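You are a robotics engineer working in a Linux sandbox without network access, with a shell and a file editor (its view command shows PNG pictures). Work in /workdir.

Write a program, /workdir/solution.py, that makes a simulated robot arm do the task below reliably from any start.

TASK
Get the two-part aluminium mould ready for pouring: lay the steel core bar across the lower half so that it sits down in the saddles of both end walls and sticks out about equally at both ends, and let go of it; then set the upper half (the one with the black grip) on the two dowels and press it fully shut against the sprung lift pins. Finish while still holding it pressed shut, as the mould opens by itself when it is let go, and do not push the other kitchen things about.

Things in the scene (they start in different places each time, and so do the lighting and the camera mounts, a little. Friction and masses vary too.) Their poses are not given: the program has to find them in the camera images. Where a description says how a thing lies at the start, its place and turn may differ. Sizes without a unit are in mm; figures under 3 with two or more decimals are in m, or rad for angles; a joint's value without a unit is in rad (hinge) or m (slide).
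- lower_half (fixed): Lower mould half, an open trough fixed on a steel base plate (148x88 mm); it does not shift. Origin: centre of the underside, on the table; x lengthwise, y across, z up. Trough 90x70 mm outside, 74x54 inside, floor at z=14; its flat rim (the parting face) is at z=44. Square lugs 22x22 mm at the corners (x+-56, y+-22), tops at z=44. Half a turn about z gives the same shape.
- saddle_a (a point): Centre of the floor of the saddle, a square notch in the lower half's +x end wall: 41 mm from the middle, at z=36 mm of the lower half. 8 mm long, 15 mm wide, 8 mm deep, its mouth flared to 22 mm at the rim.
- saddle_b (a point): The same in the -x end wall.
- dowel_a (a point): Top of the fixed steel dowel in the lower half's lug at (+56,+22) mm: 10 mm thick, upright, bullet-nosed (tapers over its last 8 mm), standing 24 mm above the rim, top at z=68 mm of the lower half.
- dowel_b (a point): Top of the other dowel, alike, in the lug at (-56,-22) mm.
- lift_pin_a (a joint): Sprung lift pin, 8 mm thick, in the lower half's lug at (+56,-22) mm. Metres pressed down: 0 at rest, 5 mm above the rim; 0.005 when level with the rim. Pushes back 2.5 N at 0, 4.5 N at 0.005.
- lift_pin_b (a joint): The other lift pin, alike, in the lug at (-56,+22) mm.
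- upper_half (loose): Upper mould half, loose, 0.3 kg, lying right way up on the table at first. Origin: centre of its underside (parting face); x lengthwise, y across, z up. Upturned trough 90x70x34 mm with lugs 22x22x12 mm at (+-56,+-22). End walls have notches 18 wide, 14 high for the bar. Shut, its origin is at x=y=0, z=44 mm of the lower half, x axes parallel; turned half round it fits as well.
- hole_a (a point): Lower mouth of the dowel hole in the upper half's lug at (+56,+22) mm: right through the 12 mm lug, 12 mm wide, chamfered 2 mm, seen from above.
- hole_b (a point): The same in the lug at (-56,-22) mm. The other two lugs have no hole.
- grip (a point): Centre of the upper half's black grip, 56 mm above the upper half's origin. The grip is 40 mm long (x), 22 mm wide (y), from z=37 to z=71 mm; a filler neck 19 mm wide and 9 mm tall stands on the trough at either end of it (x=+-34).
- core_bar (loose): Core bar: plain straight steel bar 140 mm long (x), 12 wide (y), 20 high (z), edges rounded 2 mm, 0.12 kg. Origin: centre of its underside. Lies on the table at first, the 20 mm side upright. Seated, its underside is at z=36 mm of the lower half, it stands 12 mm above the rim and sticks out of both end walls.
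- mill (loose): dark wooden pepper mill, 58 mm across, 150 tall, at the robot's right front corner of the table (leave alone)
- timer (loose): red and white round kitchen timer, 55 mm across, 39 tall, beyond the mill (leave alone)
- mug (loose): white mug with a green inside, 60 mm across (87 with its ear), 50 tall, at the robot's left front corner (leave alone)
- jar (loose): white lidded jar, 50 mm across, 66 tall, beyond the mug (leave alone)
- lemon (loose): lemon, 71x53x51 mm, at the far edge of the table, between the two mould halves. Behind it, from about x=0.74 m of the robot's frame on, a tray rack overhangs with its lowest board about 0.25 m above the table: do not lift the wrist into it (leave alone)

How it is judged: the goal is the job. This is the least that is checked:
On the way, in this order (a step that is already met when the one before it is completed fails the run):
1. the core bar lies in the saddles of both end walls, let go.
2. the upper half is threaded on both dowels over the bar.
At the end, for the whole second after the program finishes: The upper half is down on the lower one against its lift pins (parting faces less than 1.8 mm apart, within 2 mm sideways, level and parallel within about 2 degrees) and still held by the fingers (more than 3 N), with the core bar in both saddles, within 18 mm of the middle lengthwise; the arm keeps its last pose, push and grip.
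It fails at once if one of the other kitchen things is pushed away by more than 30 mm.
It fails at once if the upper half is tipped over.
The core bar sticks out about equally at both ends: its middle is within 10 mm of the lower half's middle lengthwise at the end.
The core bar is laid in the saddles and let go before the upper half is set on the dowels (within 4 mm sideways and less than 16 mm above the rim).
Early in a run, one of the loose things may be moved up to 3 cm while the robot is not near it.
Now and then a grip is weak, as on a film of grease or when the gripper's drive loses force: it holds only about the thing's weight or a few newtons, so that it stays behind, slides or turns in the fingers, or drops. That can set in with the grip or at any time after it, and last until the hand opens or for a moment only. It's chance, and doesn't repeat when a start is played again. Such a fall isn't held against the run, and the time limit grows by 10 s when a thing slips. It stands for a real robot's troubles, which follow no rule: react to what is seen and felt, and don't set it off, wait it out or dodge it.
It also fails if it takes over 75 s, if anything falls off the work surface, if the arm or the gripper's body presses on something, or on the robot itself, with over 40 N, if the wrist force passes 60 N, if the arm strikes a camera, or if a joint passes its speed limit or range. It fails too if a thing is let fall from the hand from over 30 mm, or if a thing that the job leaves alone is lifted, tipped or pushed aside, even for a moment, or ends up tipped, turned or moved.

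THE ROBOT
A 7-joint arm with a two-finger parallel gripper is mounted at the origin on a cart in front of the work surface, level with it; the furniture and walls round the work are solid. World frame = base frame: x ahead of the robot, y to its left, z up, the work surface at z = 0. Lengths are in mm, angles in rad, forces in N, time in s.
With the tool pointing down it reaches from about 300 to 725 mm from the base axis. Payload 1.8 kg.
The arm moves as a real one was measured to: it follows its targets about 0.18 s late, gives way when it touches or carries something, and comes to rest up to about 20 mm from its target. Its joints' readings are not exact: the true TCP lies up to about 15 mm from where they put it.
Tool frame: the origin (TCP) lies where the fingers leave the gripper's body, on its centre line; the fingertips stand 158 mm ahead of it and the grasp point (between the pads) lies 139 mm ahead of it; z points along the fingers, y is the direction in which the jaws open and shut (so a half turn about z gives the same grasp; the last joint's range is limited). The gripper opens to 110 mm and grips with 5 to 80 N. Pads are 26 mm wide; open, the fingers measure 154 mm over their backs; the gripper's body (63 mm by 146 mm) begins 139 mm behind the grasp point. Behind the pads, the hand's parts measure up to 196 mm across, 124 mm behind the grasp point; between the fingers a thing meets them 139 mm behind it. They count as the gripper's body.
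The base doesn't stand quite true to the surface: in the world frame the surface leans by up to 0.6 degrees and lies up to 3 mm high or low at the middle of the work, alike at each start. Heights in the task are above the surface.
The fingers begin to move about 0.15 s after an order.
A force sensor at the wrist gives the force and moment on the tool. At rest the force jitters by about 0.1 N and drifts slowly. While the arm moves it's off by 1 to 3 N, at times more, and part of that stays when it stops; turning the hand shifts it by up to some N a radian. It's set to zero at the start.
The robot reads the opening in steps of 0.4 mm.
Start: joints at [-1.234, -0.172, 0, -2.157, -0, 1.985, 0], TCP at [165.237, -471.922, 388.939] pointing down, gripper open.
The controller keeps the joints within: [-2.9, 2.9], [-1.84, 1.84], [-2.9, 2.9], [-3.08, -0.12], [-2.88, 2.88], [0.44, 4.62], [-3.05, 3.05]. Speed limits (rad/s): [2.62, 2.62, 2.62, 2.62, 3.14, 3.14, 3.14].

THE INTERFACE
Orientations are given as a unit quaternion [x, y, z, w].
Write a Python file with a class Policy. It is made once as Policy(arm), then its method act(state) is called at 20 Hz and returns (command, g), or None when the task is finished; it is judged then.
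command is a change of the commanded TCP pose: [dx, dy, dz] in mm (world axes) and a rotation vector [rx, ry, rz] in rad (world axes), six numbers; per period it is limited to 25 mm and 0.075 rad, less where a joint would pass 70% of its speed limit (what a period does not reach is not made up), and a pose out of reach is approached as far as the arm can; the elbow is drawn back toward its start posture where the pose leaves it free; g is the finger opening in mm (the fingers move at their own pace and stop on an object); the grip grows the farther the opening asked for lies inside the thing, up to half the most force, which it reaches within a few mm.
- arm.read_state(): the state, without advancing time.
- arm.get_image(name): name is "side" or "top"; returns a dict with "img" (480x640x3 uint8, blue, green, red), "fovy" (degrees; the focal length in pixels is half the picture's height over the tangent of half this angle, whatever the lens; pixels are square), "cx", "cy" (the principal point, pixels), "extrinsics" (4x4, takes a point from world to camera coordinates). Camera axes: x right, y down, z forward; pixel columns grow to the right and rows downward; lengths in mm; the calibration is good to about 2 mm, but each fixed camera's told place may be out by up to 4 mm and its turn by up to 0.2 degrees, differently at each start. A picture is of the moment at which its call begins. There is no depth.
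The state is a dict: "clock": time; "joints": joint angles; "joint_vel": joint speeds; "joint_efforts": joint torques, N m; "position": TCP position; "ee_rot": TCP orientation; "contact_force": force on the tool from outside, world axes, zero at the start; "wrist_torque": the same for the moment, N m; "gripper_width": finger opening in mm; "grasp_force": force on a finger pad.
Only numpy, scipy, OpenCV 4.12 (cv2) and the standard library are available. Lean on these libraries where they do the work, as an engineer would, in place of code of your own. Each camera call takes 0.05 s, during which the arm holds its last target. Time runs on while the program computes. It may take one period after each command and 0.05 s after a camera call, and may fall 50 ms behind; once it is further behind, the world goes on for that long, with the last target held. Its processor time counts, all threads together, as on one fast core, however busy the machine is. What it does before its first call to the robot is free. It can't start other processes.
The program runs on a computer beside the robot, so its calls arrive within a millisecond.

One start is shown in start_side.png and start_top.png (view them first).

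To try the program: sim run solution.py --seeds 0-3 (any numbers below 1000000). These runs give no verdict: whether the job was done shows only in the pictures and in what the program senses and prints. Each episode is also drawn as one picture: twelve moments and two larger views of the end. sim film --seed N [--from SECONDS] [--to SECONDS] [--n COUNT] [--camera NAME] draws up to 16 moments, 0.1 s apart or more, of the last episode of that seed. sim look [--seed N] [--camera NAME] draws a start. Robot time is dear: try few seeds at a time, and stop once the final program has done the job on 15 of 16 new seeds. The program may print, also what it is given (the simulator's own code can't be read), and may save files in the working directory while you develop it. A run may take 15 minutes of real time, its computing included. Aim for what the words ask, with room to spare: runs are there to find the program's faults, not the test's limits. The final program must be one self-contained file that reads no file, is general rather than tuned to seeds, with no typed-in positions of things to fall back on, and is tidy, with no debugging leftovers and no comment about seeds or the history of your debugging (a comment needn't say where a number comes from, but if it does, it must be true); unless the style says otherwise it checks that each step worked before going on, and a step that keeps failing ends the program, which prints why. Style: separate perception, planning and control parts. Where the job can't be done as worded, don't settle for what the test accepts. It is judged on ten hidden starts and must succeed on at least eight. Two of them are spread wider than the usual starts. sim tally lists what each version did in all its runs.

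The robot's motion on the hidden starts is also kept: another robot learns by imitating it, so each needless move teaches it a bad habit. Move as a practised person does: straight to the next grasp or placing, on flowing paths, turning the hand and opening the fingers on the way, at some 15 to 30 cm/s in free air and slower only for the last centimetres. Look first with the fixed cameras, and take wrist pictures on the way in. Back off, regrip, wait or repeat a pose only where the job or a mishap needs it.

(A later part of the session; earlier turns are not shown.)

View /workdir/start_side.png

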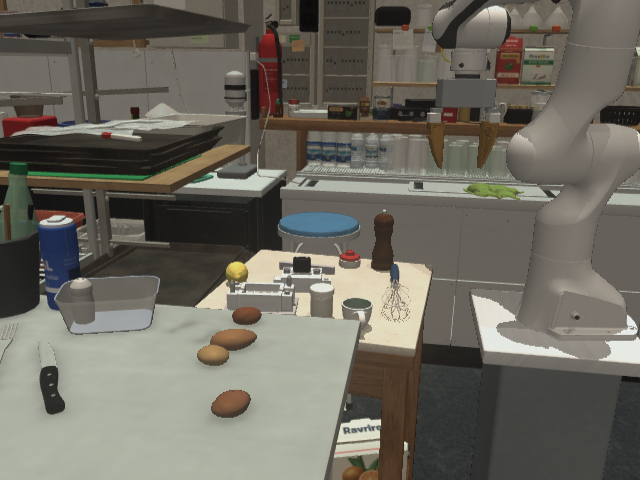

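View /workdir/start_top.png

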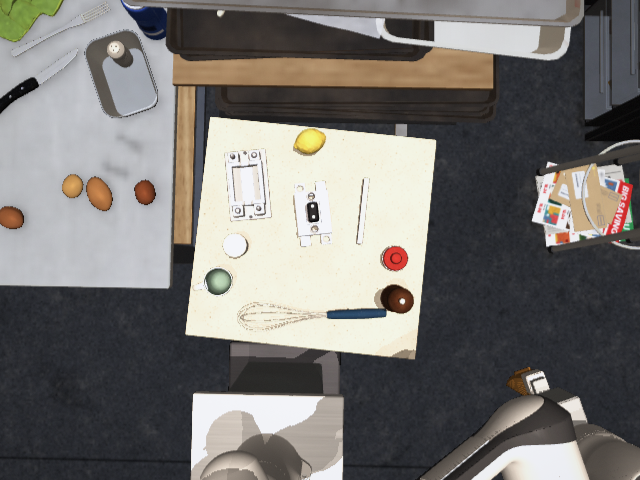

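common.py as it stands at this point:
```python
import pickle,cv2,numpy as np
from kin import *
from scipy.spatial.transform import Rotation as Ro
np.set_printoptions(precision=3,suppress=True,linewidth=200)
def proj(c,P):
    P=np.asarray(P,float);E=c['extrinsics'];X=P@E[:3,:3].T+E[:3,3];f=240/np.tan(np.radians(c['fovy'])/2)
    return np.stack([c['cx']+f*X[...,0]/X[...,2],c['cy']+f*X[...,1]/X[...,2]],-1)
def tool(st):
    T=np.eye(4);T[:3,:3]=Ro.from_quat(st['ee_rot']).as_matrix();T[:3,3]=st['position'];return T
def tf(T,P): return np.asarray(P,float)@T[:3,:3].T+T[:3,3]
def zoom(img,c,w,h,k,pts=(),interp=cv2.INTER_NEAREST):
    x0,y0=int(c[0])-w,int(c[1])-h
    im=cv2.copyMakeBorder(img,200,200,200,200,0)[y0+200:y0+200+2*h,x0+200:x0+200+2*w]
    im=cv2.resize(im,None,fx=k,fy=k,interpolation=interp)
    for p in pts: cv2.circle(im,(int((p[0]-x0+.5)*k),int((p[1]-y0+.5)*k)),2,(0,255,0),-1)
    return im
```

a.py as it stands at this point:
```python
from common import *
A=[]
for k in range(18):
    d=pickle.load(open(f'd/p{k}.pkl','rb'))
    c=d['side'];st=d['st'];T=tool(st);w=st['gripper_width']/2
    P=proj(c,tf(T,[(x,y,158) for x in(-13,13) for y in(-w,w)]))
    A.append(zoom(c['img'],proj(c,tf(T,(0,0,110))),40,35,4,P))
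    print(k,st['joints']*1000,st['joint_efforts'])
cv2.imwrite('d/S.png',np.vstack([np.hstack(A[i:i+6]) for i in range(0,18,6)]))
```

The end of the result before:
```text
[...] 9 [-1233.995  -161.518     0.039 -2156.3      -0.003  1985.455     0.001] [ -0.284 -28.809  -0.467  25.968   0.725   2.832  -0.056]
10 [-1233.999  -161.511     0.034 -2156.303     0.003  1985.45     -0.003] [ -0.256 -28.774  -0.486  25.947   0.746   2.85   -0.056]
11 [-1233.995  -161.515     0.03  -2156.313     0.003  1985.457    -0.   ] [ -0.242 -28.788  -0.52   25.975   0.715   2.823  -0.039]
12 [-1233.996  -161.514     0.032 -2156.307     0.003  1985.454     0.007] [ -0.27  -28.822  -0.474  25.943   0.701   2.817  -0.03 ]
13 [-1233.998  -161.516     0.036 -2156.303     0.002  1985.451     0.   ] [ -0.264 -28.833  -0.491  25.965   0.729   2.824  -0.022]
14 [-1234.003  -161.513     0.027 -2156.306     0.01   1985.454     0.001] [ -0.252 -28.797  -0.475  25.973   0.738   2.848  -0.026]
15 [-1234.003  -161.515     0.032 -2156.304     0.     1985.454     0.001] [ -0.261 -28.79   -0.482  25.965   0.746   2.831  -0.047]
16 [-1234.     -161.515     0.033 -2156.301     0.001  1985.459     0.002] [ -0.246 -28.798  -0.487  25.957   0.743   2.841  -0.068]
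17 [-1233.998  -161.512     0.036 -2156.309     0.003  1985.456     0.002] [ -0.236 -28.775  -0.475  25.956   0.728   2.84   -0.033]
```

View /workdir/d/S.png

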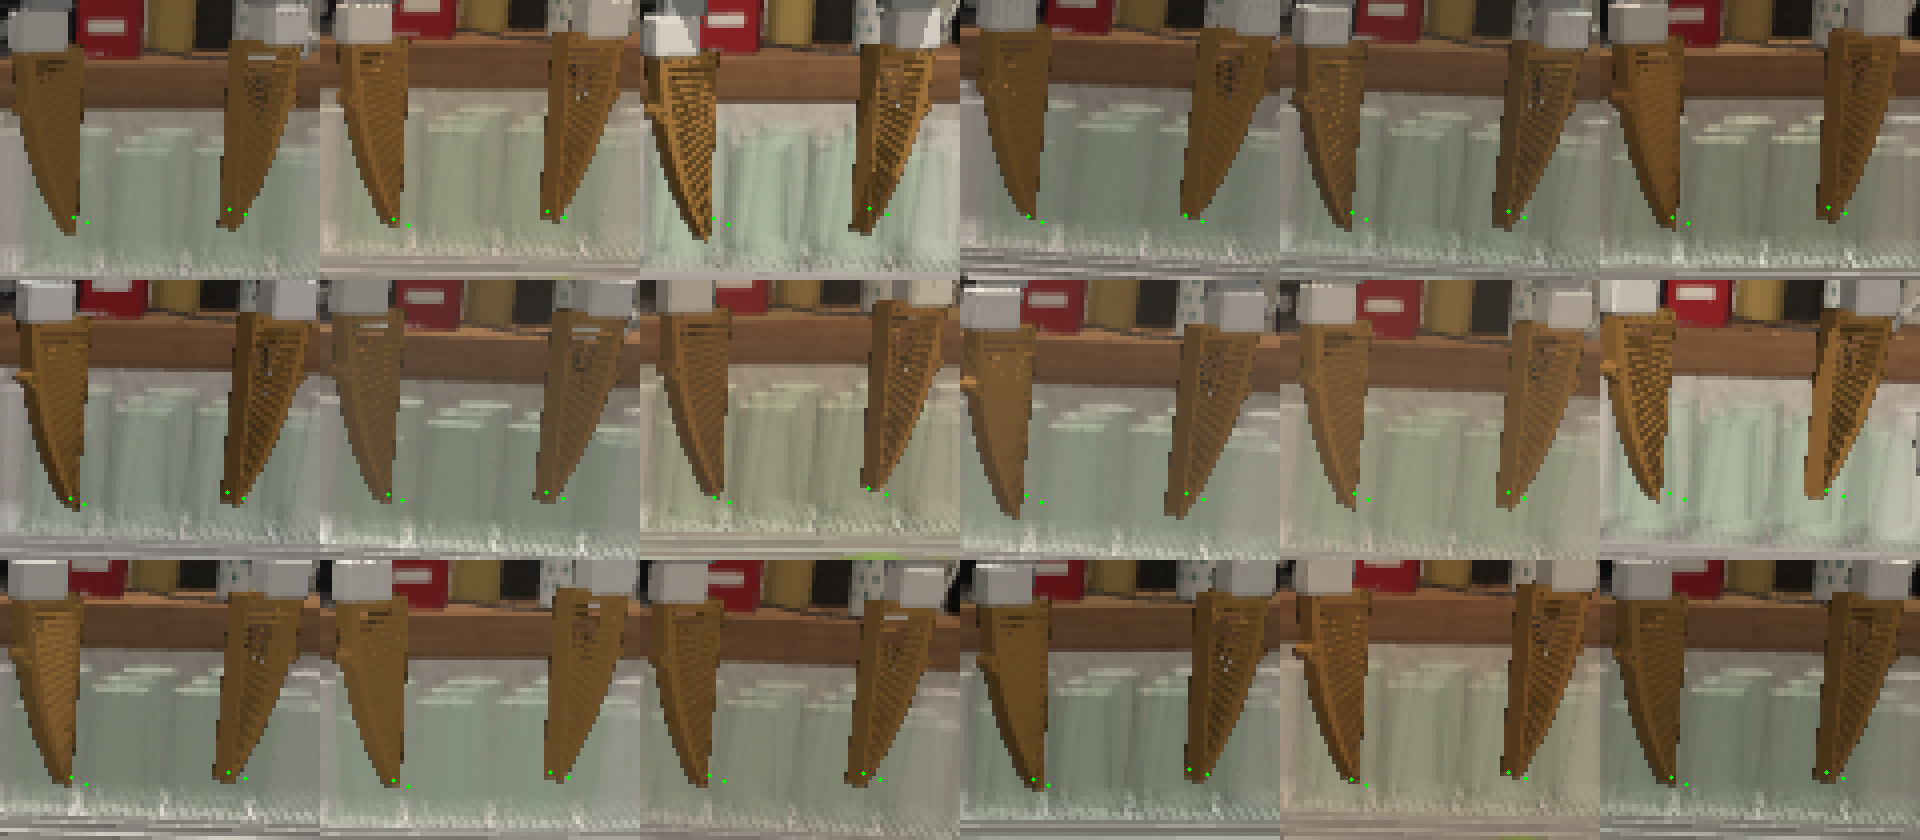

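```bash
cd /workdir; cat > ba.py <<'E'
from common import *
from scipy.optimize import least_squares
from scipy.sparse import lil_matrix
import sys
def norm(im):
    g=cv2.cvtColor(im,cv2.COLOR_BGR2GRAY).astype(np.float32);g=np.log(g+20);g=g-cv2.GaussianBlur(g,(0,0),6);return np.clip(128+g*170,0,255).astype(np.uint8)
def corr(c,x):
    E=c['extrinsics'].copy();C=-E[:3,:3].T@E[:3,3]+x[:3];E[:3,:3]=Ro.from_rotvec(x[3:]/1000).as_matrix()@E[:3,:3];E[:3,3]=-E[:3,:3]@C
    return dict(c,extrinsics=E)
def run(name,D):
    cs=[d[name] for d in D];N=len(cs);G=[norm(c['img']) for c in cs]
    m=np.full((480,640),255,np.uint8)
    if name=='side': m[:350,415:]=0;m[200:350,200:430]=0
    else: m[110:360,180:450]=0;m[350:,400:]=0
    p=cv2.goodFeaturesToTrack(G[0],400,.03,9,mask=m)[:,0]
    ex=np.array([(437,160),(486,160),(432,120),(494,120),(445,85),(492,85),(470,60)] if name=='side' else [(535,385),(520,380),(560,400)],np.float32)
    p=np.vstack([p,ex]);obs=np.zeros((N,len(p),2));ok=np.zeros((N,len(p)),bool)
    f=240/np.tan(np.radians(cs[0]['fovy'])/2);E=cs[0]['extrinsics']
    X0=(np.c_[(p-[cs[0]['cx'],cs[0]['cy']])/f,np.ones(len(p))]*1700-E[:3,3])@E[:3,:3]
    for i in range(N):
        q,s,e=cv2.calcOpticalFlowPyrLK(G[0],G[i],p,proj(cs[i],X0).astype(np.float32),winSize=(15,15),maxLevel=1,flags=cv2.OPTFLOW_USE_INITIAL_FLOW)
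        b,s2,_=cv2.calcOpticalFlowPyrLK(G[i],G[0],q,p.copy(),winSize=(15,15),maxLevel=1,flags=cv2.OPTFLOW_USE_INITIAL_FLOW)
        obs[i]=q;ok[i]=(s[:,0]>0)&(np.linalg.norm(b-p,axis=1)<.3)&(e[:,0]<20)
    keep=ok.sum(0)>N*.7;keep[-len(ex):]=True;obs=obs[:,keep];ok=ok[:,keep];X=X0[keep];X0=X.copy();M=len(X);xs=np.zeros((N,6))
    ok[:,-len(ex):]=True
    def res(v):
        xs=v[:6*N].reshape(N,6);X=v[6*N:].reshape(M,3)
        return np.r_[np.concatenate([((proj(corr(cs[i],xs[i]),X)-obs[i])*ok[i][:,None]).ravel() for i in range(N)])/.2,(xs/[2,2,2,1.5,1.5,1.5]).ravel()*.5,(X-X0).ravel()/2000]
    S=lil_matrix((N*M*2+6*N+3*M,6*N+3*M))
    for i in range(N):
        S[i*M*2:(i+1)*M*2,6*i:6*i+6]=1
        for j in range(M):S[i*M*2+2*j:i*M*2+2*j+2,6*N+3*j:6*N+3*j+3]=1
    for k in range(6*N+3*M):S[N*M*2+k,k]=1
    r=least_squares(res,np.r_[xs.ravel(),X.ravel()],jac_sparsity=S,loss='soft_l1',x_scale='jac',max_nfev=80)
    xs=r.x[:6*N].reshape(N,6);R=r.fun[:N*M*2].reshape(N,M,2)*.2
    print(name,M,'median res',np.median(np.abs(R[ok])))
    for i in range(N):print(i,xs[i].round(1),'hand res',np.median(R[i,-len(ex):],0))
    return xs
if __name__=='__main__':
    D=[pickle.load(open(f'd/p{k}.pkl','rb')) for k in range(18)]
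    pickle.dump({n:run(n,D) for n in('side','top')},open('d/ba.pkl','wb'))
E
time python3 ba.py
```

```text
side 182 median res 0.09794447717787591
0 [-5.2 -1.7 -0.3 -2.2  0.2 -1.7] hand res [ 0.068 -0.227]
1 [-2.3 -0.1 -0.2  2.9 -1.  -0.1] hand res [0.129 0.017]
2 [-1.1 -1.6  1.5 -1.1 -6.4  2.4] hand res [ 0.091 -0.031]
3 [-5.2 -4.  -2.1  4.8  1.1  0.7] hand res [-0.007 -0.059]
4 [-3.4  2.5  1.5  0.1 -2.9 -1.4] hand res [-0.009  0.363]
5 [ 3.1  1.6 -4.6 -1.1 -5.6  0.2] hand res [ 0.017 -0.339]
6 [-3.9 -4.6 -0.4  2.7  0.1  3.2] hand res [0.117 0.054]
7 [-4.1 -2.4 -4.7  0.  -1.9  0.1] hand res [ 0.045 -0.109]
8 [ 0.8  2.7 -3.8  3.4 -2.6 -1.3] hand res [ 0.048 -0.07 ]
9 [-2.7 -0.7  1.5 -2.3 -5.2 -2.2] hand res [ 0.177 -0.128]
10 [-1.6 -2.6 -4.5 -2.4 -3.3 -1.3] hand res [-0.113  0.11 ]
11 [-7.7  0.4 -5.7 -0.3 -4.  -0.1] hand res [-0.04   0.192]
12 [ 1.  -3.5 -1.2  2.4 -5.4 -1.7] hand res [-0.064  0.118]
13 [ 0.5 -0.1 -5.5 -0.8 -2.3 -2.4] hand res [-0.118 -0.111]
14 [ 2.2  1.7 -1.8  0.4 -7.3 -1.2] hand res [-0.48   0.114]
15 [ 2.3 -3.   0.4  1.7 -2.6 -1.7] hand res [0.219 0.014]
16 [ 0.4 -0.2 -1.2  4.4 -2.4  0.1] hand res [ 0.067 -0.083]
17 [ 2.4  1.4 -1.4  2.6 -5.5  0.9] hand res [-0.007 -0.175]
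top 81 median res 0.08718624213602766
0 [-3.2  0.1 -0.3 -0.   0.3  1.9] hand res [-0.101  0.012]
1 [ 2.8 -1.1  2.2  0.4 -1.8  0.1] hand res [-0.002 -0.06 ]
2 [-1.6  1.5 -2.2  1.2 -0.9  0.2] hand res [-0.019 -0.456]
3 [ 0.6  0.3 -1.1  0.5  3.3 -1.4] hand res [0.323 0.553]
4 [ 3.  -1.1  4.5 -0.7  0.9  3.5] hand res [ 0.315 -0.114]
5 [-2.2 -0.   2.5 -1.9  0.9  1.3] hand res [-0.337 -0.027]
6 [ 1.9  0.7 -2.5  2.   2.1 -2.1] hand res [0.359 0.508]
7 [ 5.1  1.8  1.   5.2 -1.1 -2. ] hand res [-0.666 -0.714]
8 [-3.4  2.3 -1.3 -3.1 -0.3 -0.2] hand res [-0.209 -0.299]
9 [-6.8 -0.9 -0.9 -1.   0.8  1. ] hand res [-1.964 -0.287]
10 [ 0.4  2.6  1.2  0.6 -2.5  1.1] hand res [-0.176  0.467]
11 [-0.   1.   0.9 -3.8  0.8 -1. ] hand res [0.109 0.068]
12 [ 2.8  0.3  0.3  2.2 -0.8  2.6] hand res [-1.848  0.175]
13 [ 2.9  0.  -1.6  3.5  0.8  0.9] hand res [-1.301  0.917]
14 [-2.1 -3.  -1.9 -2.8  0.4 -3.8] hand res [ 0.174 -0.007]
15 [-3.3  1.  -1.1 -3.1 -1.3 -1.5] hand res [ 0.281 -0.371]
16 [ 3.1 -0.9  1.8  0.2  0.2  0.1] hand res [-0.325  0.236]
17 [ 1.3  0.1 -1.2 -0.3  3.4 -0.9] hand res [0.669 0.169]

real	0m3.631s
user	0m4.127s
sys	0m0.198s
```

```bash
cd /workdir; cat > a.py <<'E'
from common import *
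T=[]
for k in range(2,18):
    d=pickle.load(open(f'd/p{k}.pkl','rb'))
    t=d['top']['img'][95:375,165:465].astype(np.float32)+5
    c=np.log(t[...,0])-np.log(t[...,1:].mean(2))
    m=np.median(c[80:220,60:220]);print(k,m,np.median(t[80:220,60:220].reshape(-1,3),0)-5)
    T.append(cv2.resize(np.clip(100+(c-m)*1000,0,255).astype(np.uint8),None,fx=1.5,fy=1.5,interpolation=cv2.INTER_CUBIC))
cv2.imwrite('d/T.png',np.vstack([np.hstack(T[i:i+4]) for i in range(0,16,4)]))
L={2:(78,110),4:(63,102),6:(111,146),8:(58,102),11:(72,131),14:(202,130),3:(197,85),13:(197,88)}
A=[zoom(pickle.load(open(f'd/p{k}.pkl','rb'))['top']['img'],(165+x,95+y),34,46,7) for k,(x,y) in L.items()]
cv2.imwrite('d/S.png',np.vstack([np.hstack(A[i:i+4]) for i in range(0,8,4)]))
E
python3 a.py
```

View /workdir/d/T.png

View /workdir/d/S.png

```text
2 -0.10919905 [214. 235. 245.]
3 -0.06870556 [227. 239. 247.]
4 -0.05585718 [230. 245. 243.]
5 -0.07302523 [226. 244. 243.]
6 -0.04757881 [230. 242. 243.]
7 -0.07272148 [227. 241. 248.]
8 -0.099342346 [219. 243. 243.]
9 -0.08646059 [221. 239. 246.]
10 -0.101352215 [219. 238. 248.]
11 -0.084438324 [221. 237. 246.]
12 -0.06842041 [227. 240. 247.]
13 -0.07101107 [226. 240. 247.]
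14 -0.099764824 [218. 237. 247.]
15 -0.05585718 [230. 244. 243.]
16 -0.16372013 [203. 234. 247.]
17 -0.07071543 [226. 242. 245.]
```

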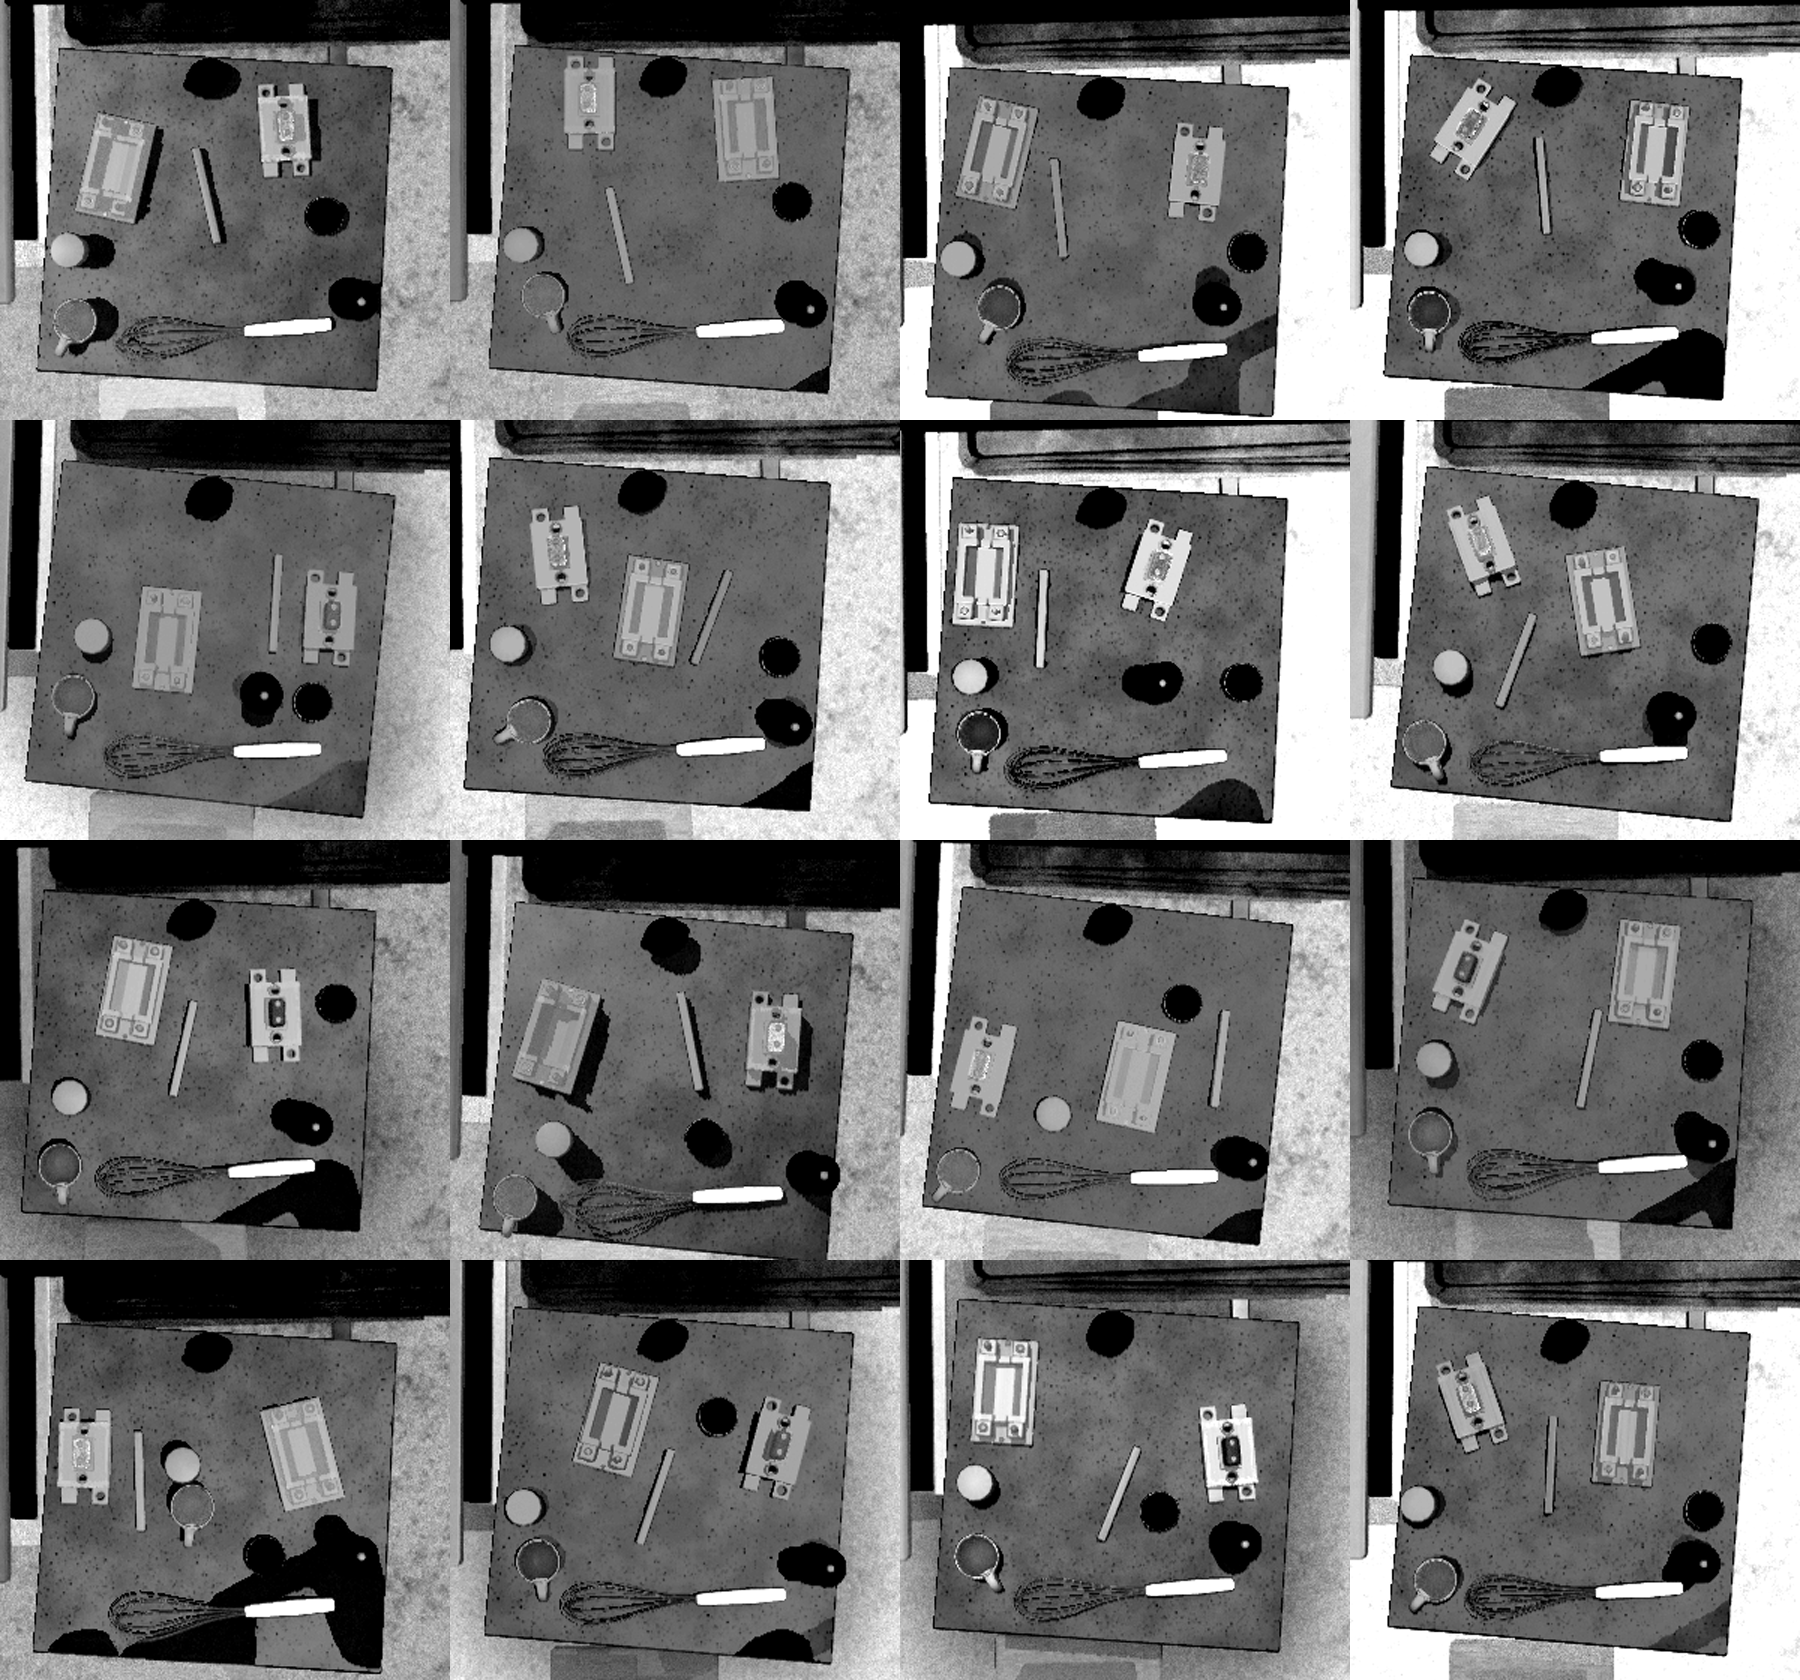

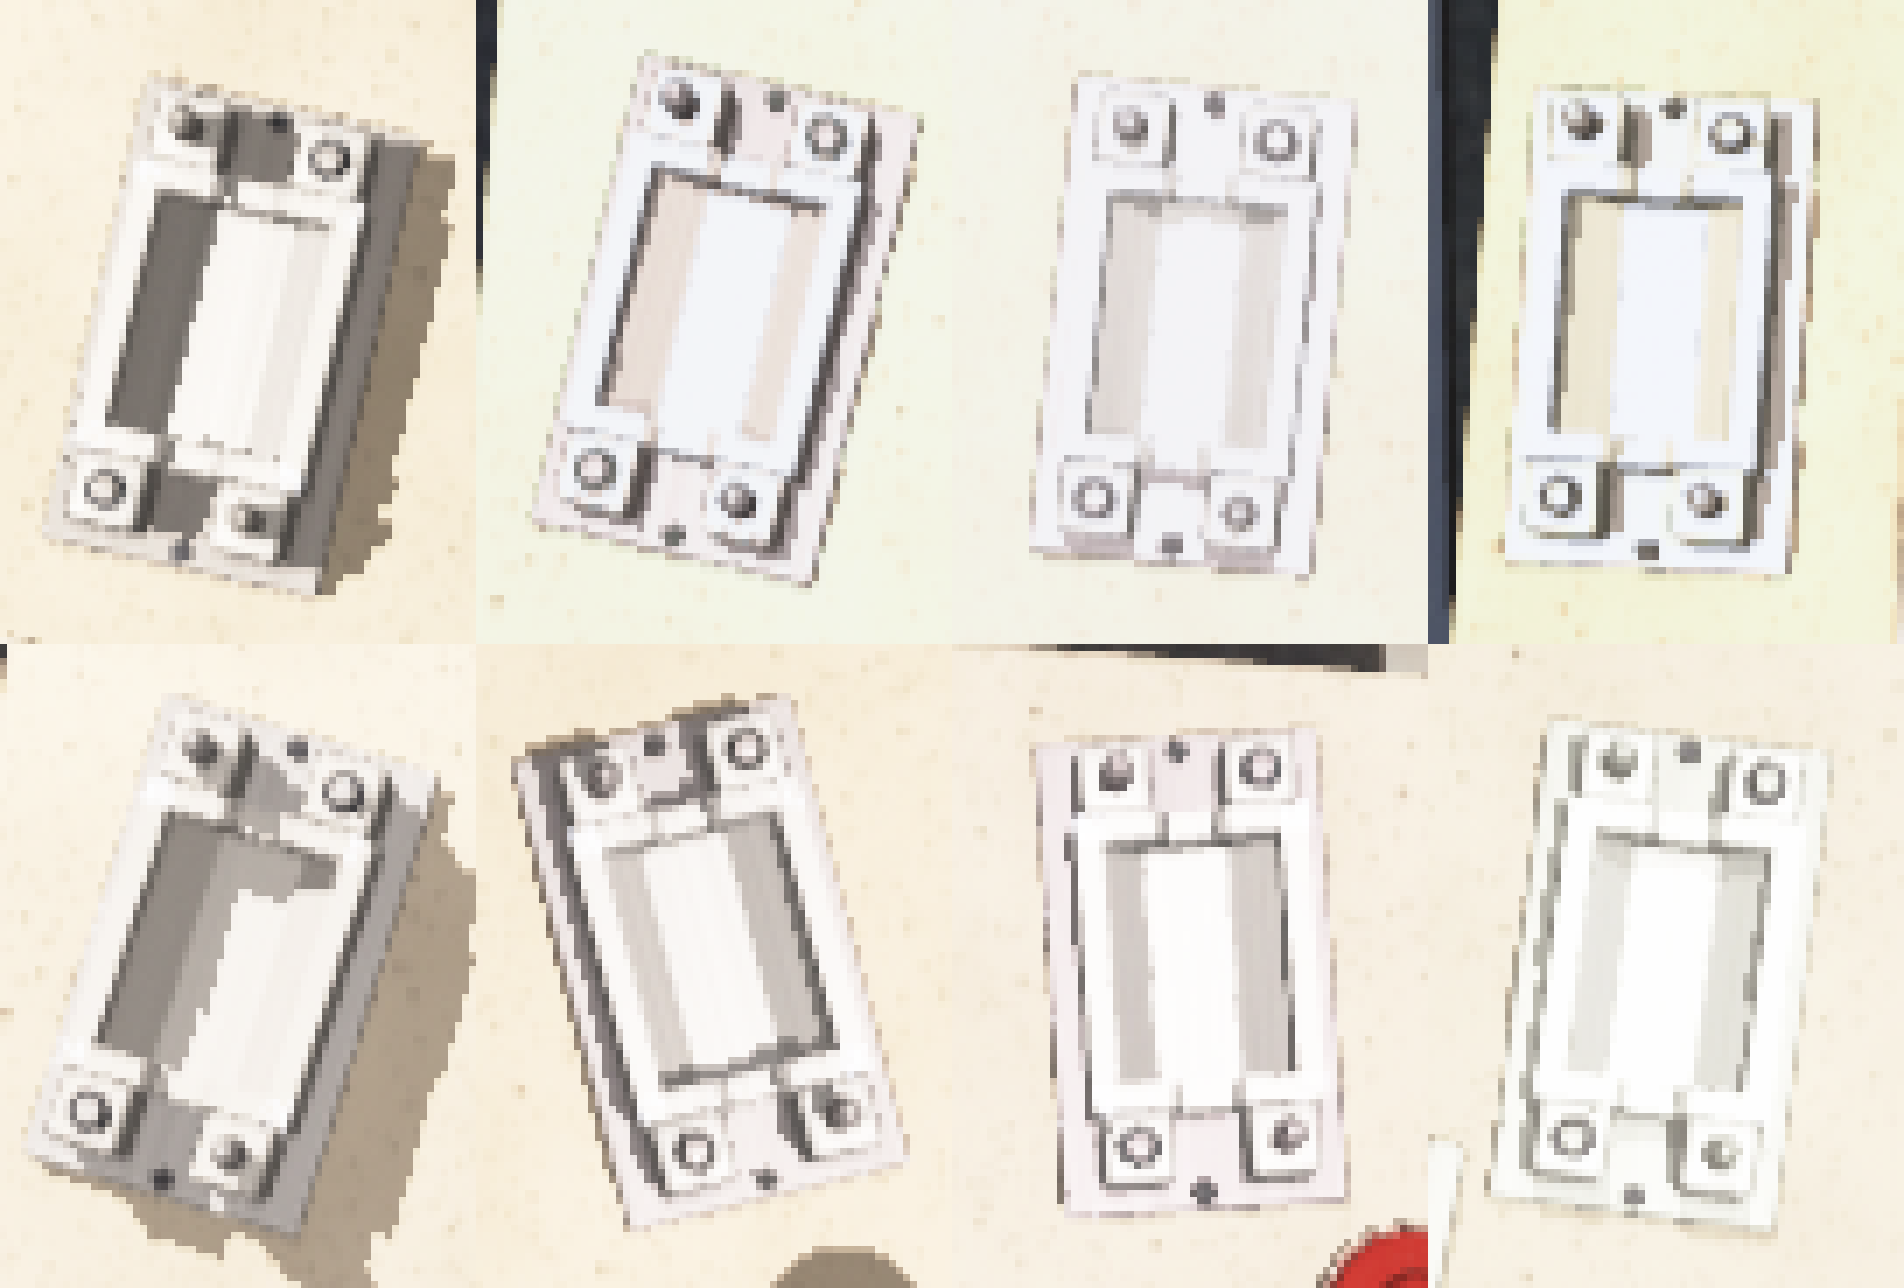

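```bash
cd /workdir; cat > probe3.py <<'E'
import numpy as np, pickle, os
from scipy.spatial.transform import Rotation as Ro
def down(y,rx=0,ry=0): return Ro.from_rotvec([rx,ry,0])*Ro.from_euler('z',y)*Ro.from_euler('x',np.pi)
class Policy:
    def __init__(s, arm):
        s.arm=arm; s.log=[]; s.pics=[]; s.g=s.run()
    def act(s, st):
        s.st=st
        try: return next(s.g)
        except StopIteration:
            k=len([f for f in os.listdir('d') if f.startswith('m')])
            pickle.dump((s.log,s.pics),open('d/m%d.pkl'%k,'wb')); return None
    def snap(s):
        d={}
        for n in('top','side'):
            st=s.arm.read_state(); d[n]=s.arm.get_image(n); d[n]['st']=st
        s.pics.append(d); s.st=s.arm.read_state()
    def step(s,p,R,g):
        c=np.r_[p-s.p,(R*s.R.inv()).as_rotvec()]; s.p=p; s.R=R
        s.log.append((s.st,p,R.as_quat(),g)); return c,g
    def run(s):
        s.p=np.array([165.237, -471.922, 388.939]); s.R=Ro.from_euler('z',-1.234)*Ro.from_euler('x',np.pi); s.snap()
        for P,y,g,T in [((230,-500,300),(-1.1,),30,1.),((330,-400,380),(-.5,),60,1.2),((480,-270,350),(0,),30,1.4),((560,-270,260),(0,),30,1.2),((660,-230,260),(.4,),30,1.2),((650,-80,260),(-.4,),30,1.4),((650,110,260),(0,),30,1.4),((500,130,260),(.4,),30,1.4),((470,-20,260),(-.3,),30,1.4),((560,-60,260),(0,),30,1),((560,-60,400),(0,),30,1.2),((500,-60,330),(0,0,-.6),40,1.4),((550,-60,300),(0,.5,0),40,1.4),((550,-60,300),(0,-.5,0),40,1.6),((550,-60,300),(1.2,0,0),80,1.8)]:
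            p0=s.p; R0=s.R; rv=(down(*y)*R0.inv()).as_rotvec(); n=int(T*20)
            for i in range(1,n+1):
                u=i/n; u=u*u*(3-2*u)
                yield s.step(p0+(np.array(P)-p0)*u,Ro.from_rotvec(rv*u)*R0,g)
                if i==n*3//4: s.snap()
            for i in range(10): yield s.step(s.p,s.R,g)
            s.snap()
E
sim run probe3.py --seeds 3; sim run probe3.py --seeds 7; cat > a.py <<'E'
from common import *
log,pics=pickle.load(open('d/m1.pkl','rb'))
for d in pics[::2]: st=d['top']['st'];print(st['position'],st['joints'],st['joint_efforts'])
T=[d['top']['img'] for d in pics[2::2]]+[pics[0]['top']['img']]
cv2.imwrite('d/T.png',cv2.resize(np.vstack([np.hstack(T[i:i+4]) for i in range(0,16,4)]),None,fx=.75,fy=.75))
E
python3 a.py
```

View /workdir/d/T.png

```text
seed 3: ran (31.9 s)
  peaks (forces smoothed over 0.04 s; joint_speed as a share of its limit): {'wrist_N': 1.56, 'joint_speed': 0.46}
seed 3 drawn, picture: /workdir/pics/film_20_3.png
1 run
seed 7: ran (31.99 s, 0.09 s of it while the program computed)
  peaks (forces smoothed over 0.04 s; joint_speed as a share of its limit): {'wrist_N': 1.56, 'joint_speed': 0.46}
seed 7 drawn, picture: /workdir/pics/film_21_7.png
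1 run
[ 165.503 -472.625  384.056] [-1.234 -0.162  0.    -2.156  0.     1.985  0.   ] [ -0.258 -28.787  -0.489  25.948   0.737   2.853  -0.028]
[ 228.256 -495.008  293.729] [-1.178  0.058  0.04  -2.138 -0.     2.18  -0.023] [  0.059 -35.296  -0.278  25.852   0.392   3.271  -0.448]
[ 333.025 -403.158  368.56 ] [-1.002 -0.093  0.121 -2.123  0.     2.037 -0.369] [  0.262 -32.299  -1.696  26.968   1.188   1.918  -0.453]
[ 476.17  -266.301  343.305] [-0.707  0.007  0.197 -2.067 -0.     2.057 -0.495] [  0.47  -33.703  -0.824  26.741   0.52    3.311  -0.456]
[ 555.169 -267.322  253.857] [-0.565  0.31   0.122 -1.904 -0.03   2.194 -0.445] [  0.33  -43.432   0.661  25.621   0.32    3.277   0.393]
[ 658.364 -227.777  252.825] [-0.433  0.54   0.12  -1.556 -0.06   2.103 -0.684] [  0.376 -50.895   1.799  26.715   0.605   1.969  -0.436]
[656.082 -82.277 250.764] [-0.139  0.443  0.018 -1.704 -0.018  2.128  0.265] [  0.395 -50.508   0.177  24.29    1.474   3.291   0.398]
[647.691 111.038 251.676] [ 0.076  0.431  0.105 -1.724 -0.041  2.135  0.21 ] [  0.743 -48.725   1.375  25.825   0.41    3.245  -0.441]
[505.171 130.289 252.031] [ 0.145  0.056  0.111 -2.259 -0.024  2.289 -0.119] [  0.757 -35.667  -0.369  22.694   1.361   3.301  -0.45 ]
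[475.218 -21.173 252.019] [ 0.013 -0.069 -0.056 -2.413 -0.014  2.317  0.245] [ -0.719 -31.286   0.16   22.338   1.085   3.268   0.442]
[558.553 -59.548 252.535] [-0.043  0.149 -0.061 -2.143 -0.009  2.305 -0.088] [ -1.03  -37.895   0.231  24.919   1.279   1.883  -0.446]
[564.789 -59.865 389.274] [-0.062  0.029 -0.041 -1.926 -0.009  1.963 -0.088] [ -0.976 -37.524   0.461  27.083   1.084   1.882  -0.423]
[506.251 -60.862 320.968] [-0.023 -0.221 -0.08  -2.611  0.185  2.958 -0.269] [  0.568 -26.604  -0.407  23.462   0.951   4.754  -0.436]
[548.365 -60.117 291.269] [-0.041  0.133 -0.195 -2.059  0.544  2.009 -0.506] [ -1.189 -37.941  -0.277  25.679   1.893   0.821  -0.369]
[555.412 -59.939 293.21 ] [ 0.065  0.102 -0.062 -2.111 -0.57   2.137  0.318] [  0.068 -37.025   0.008  23.543  -0.681   1.043   0.456]
[548.998 -59.638 291.626] [-0.054  0.069 -0.052 -2.136 -0.014  2.216 -1.286] [ -1.073 -36.278   0.37   25.861   1.366   2.038  -0.443]
```

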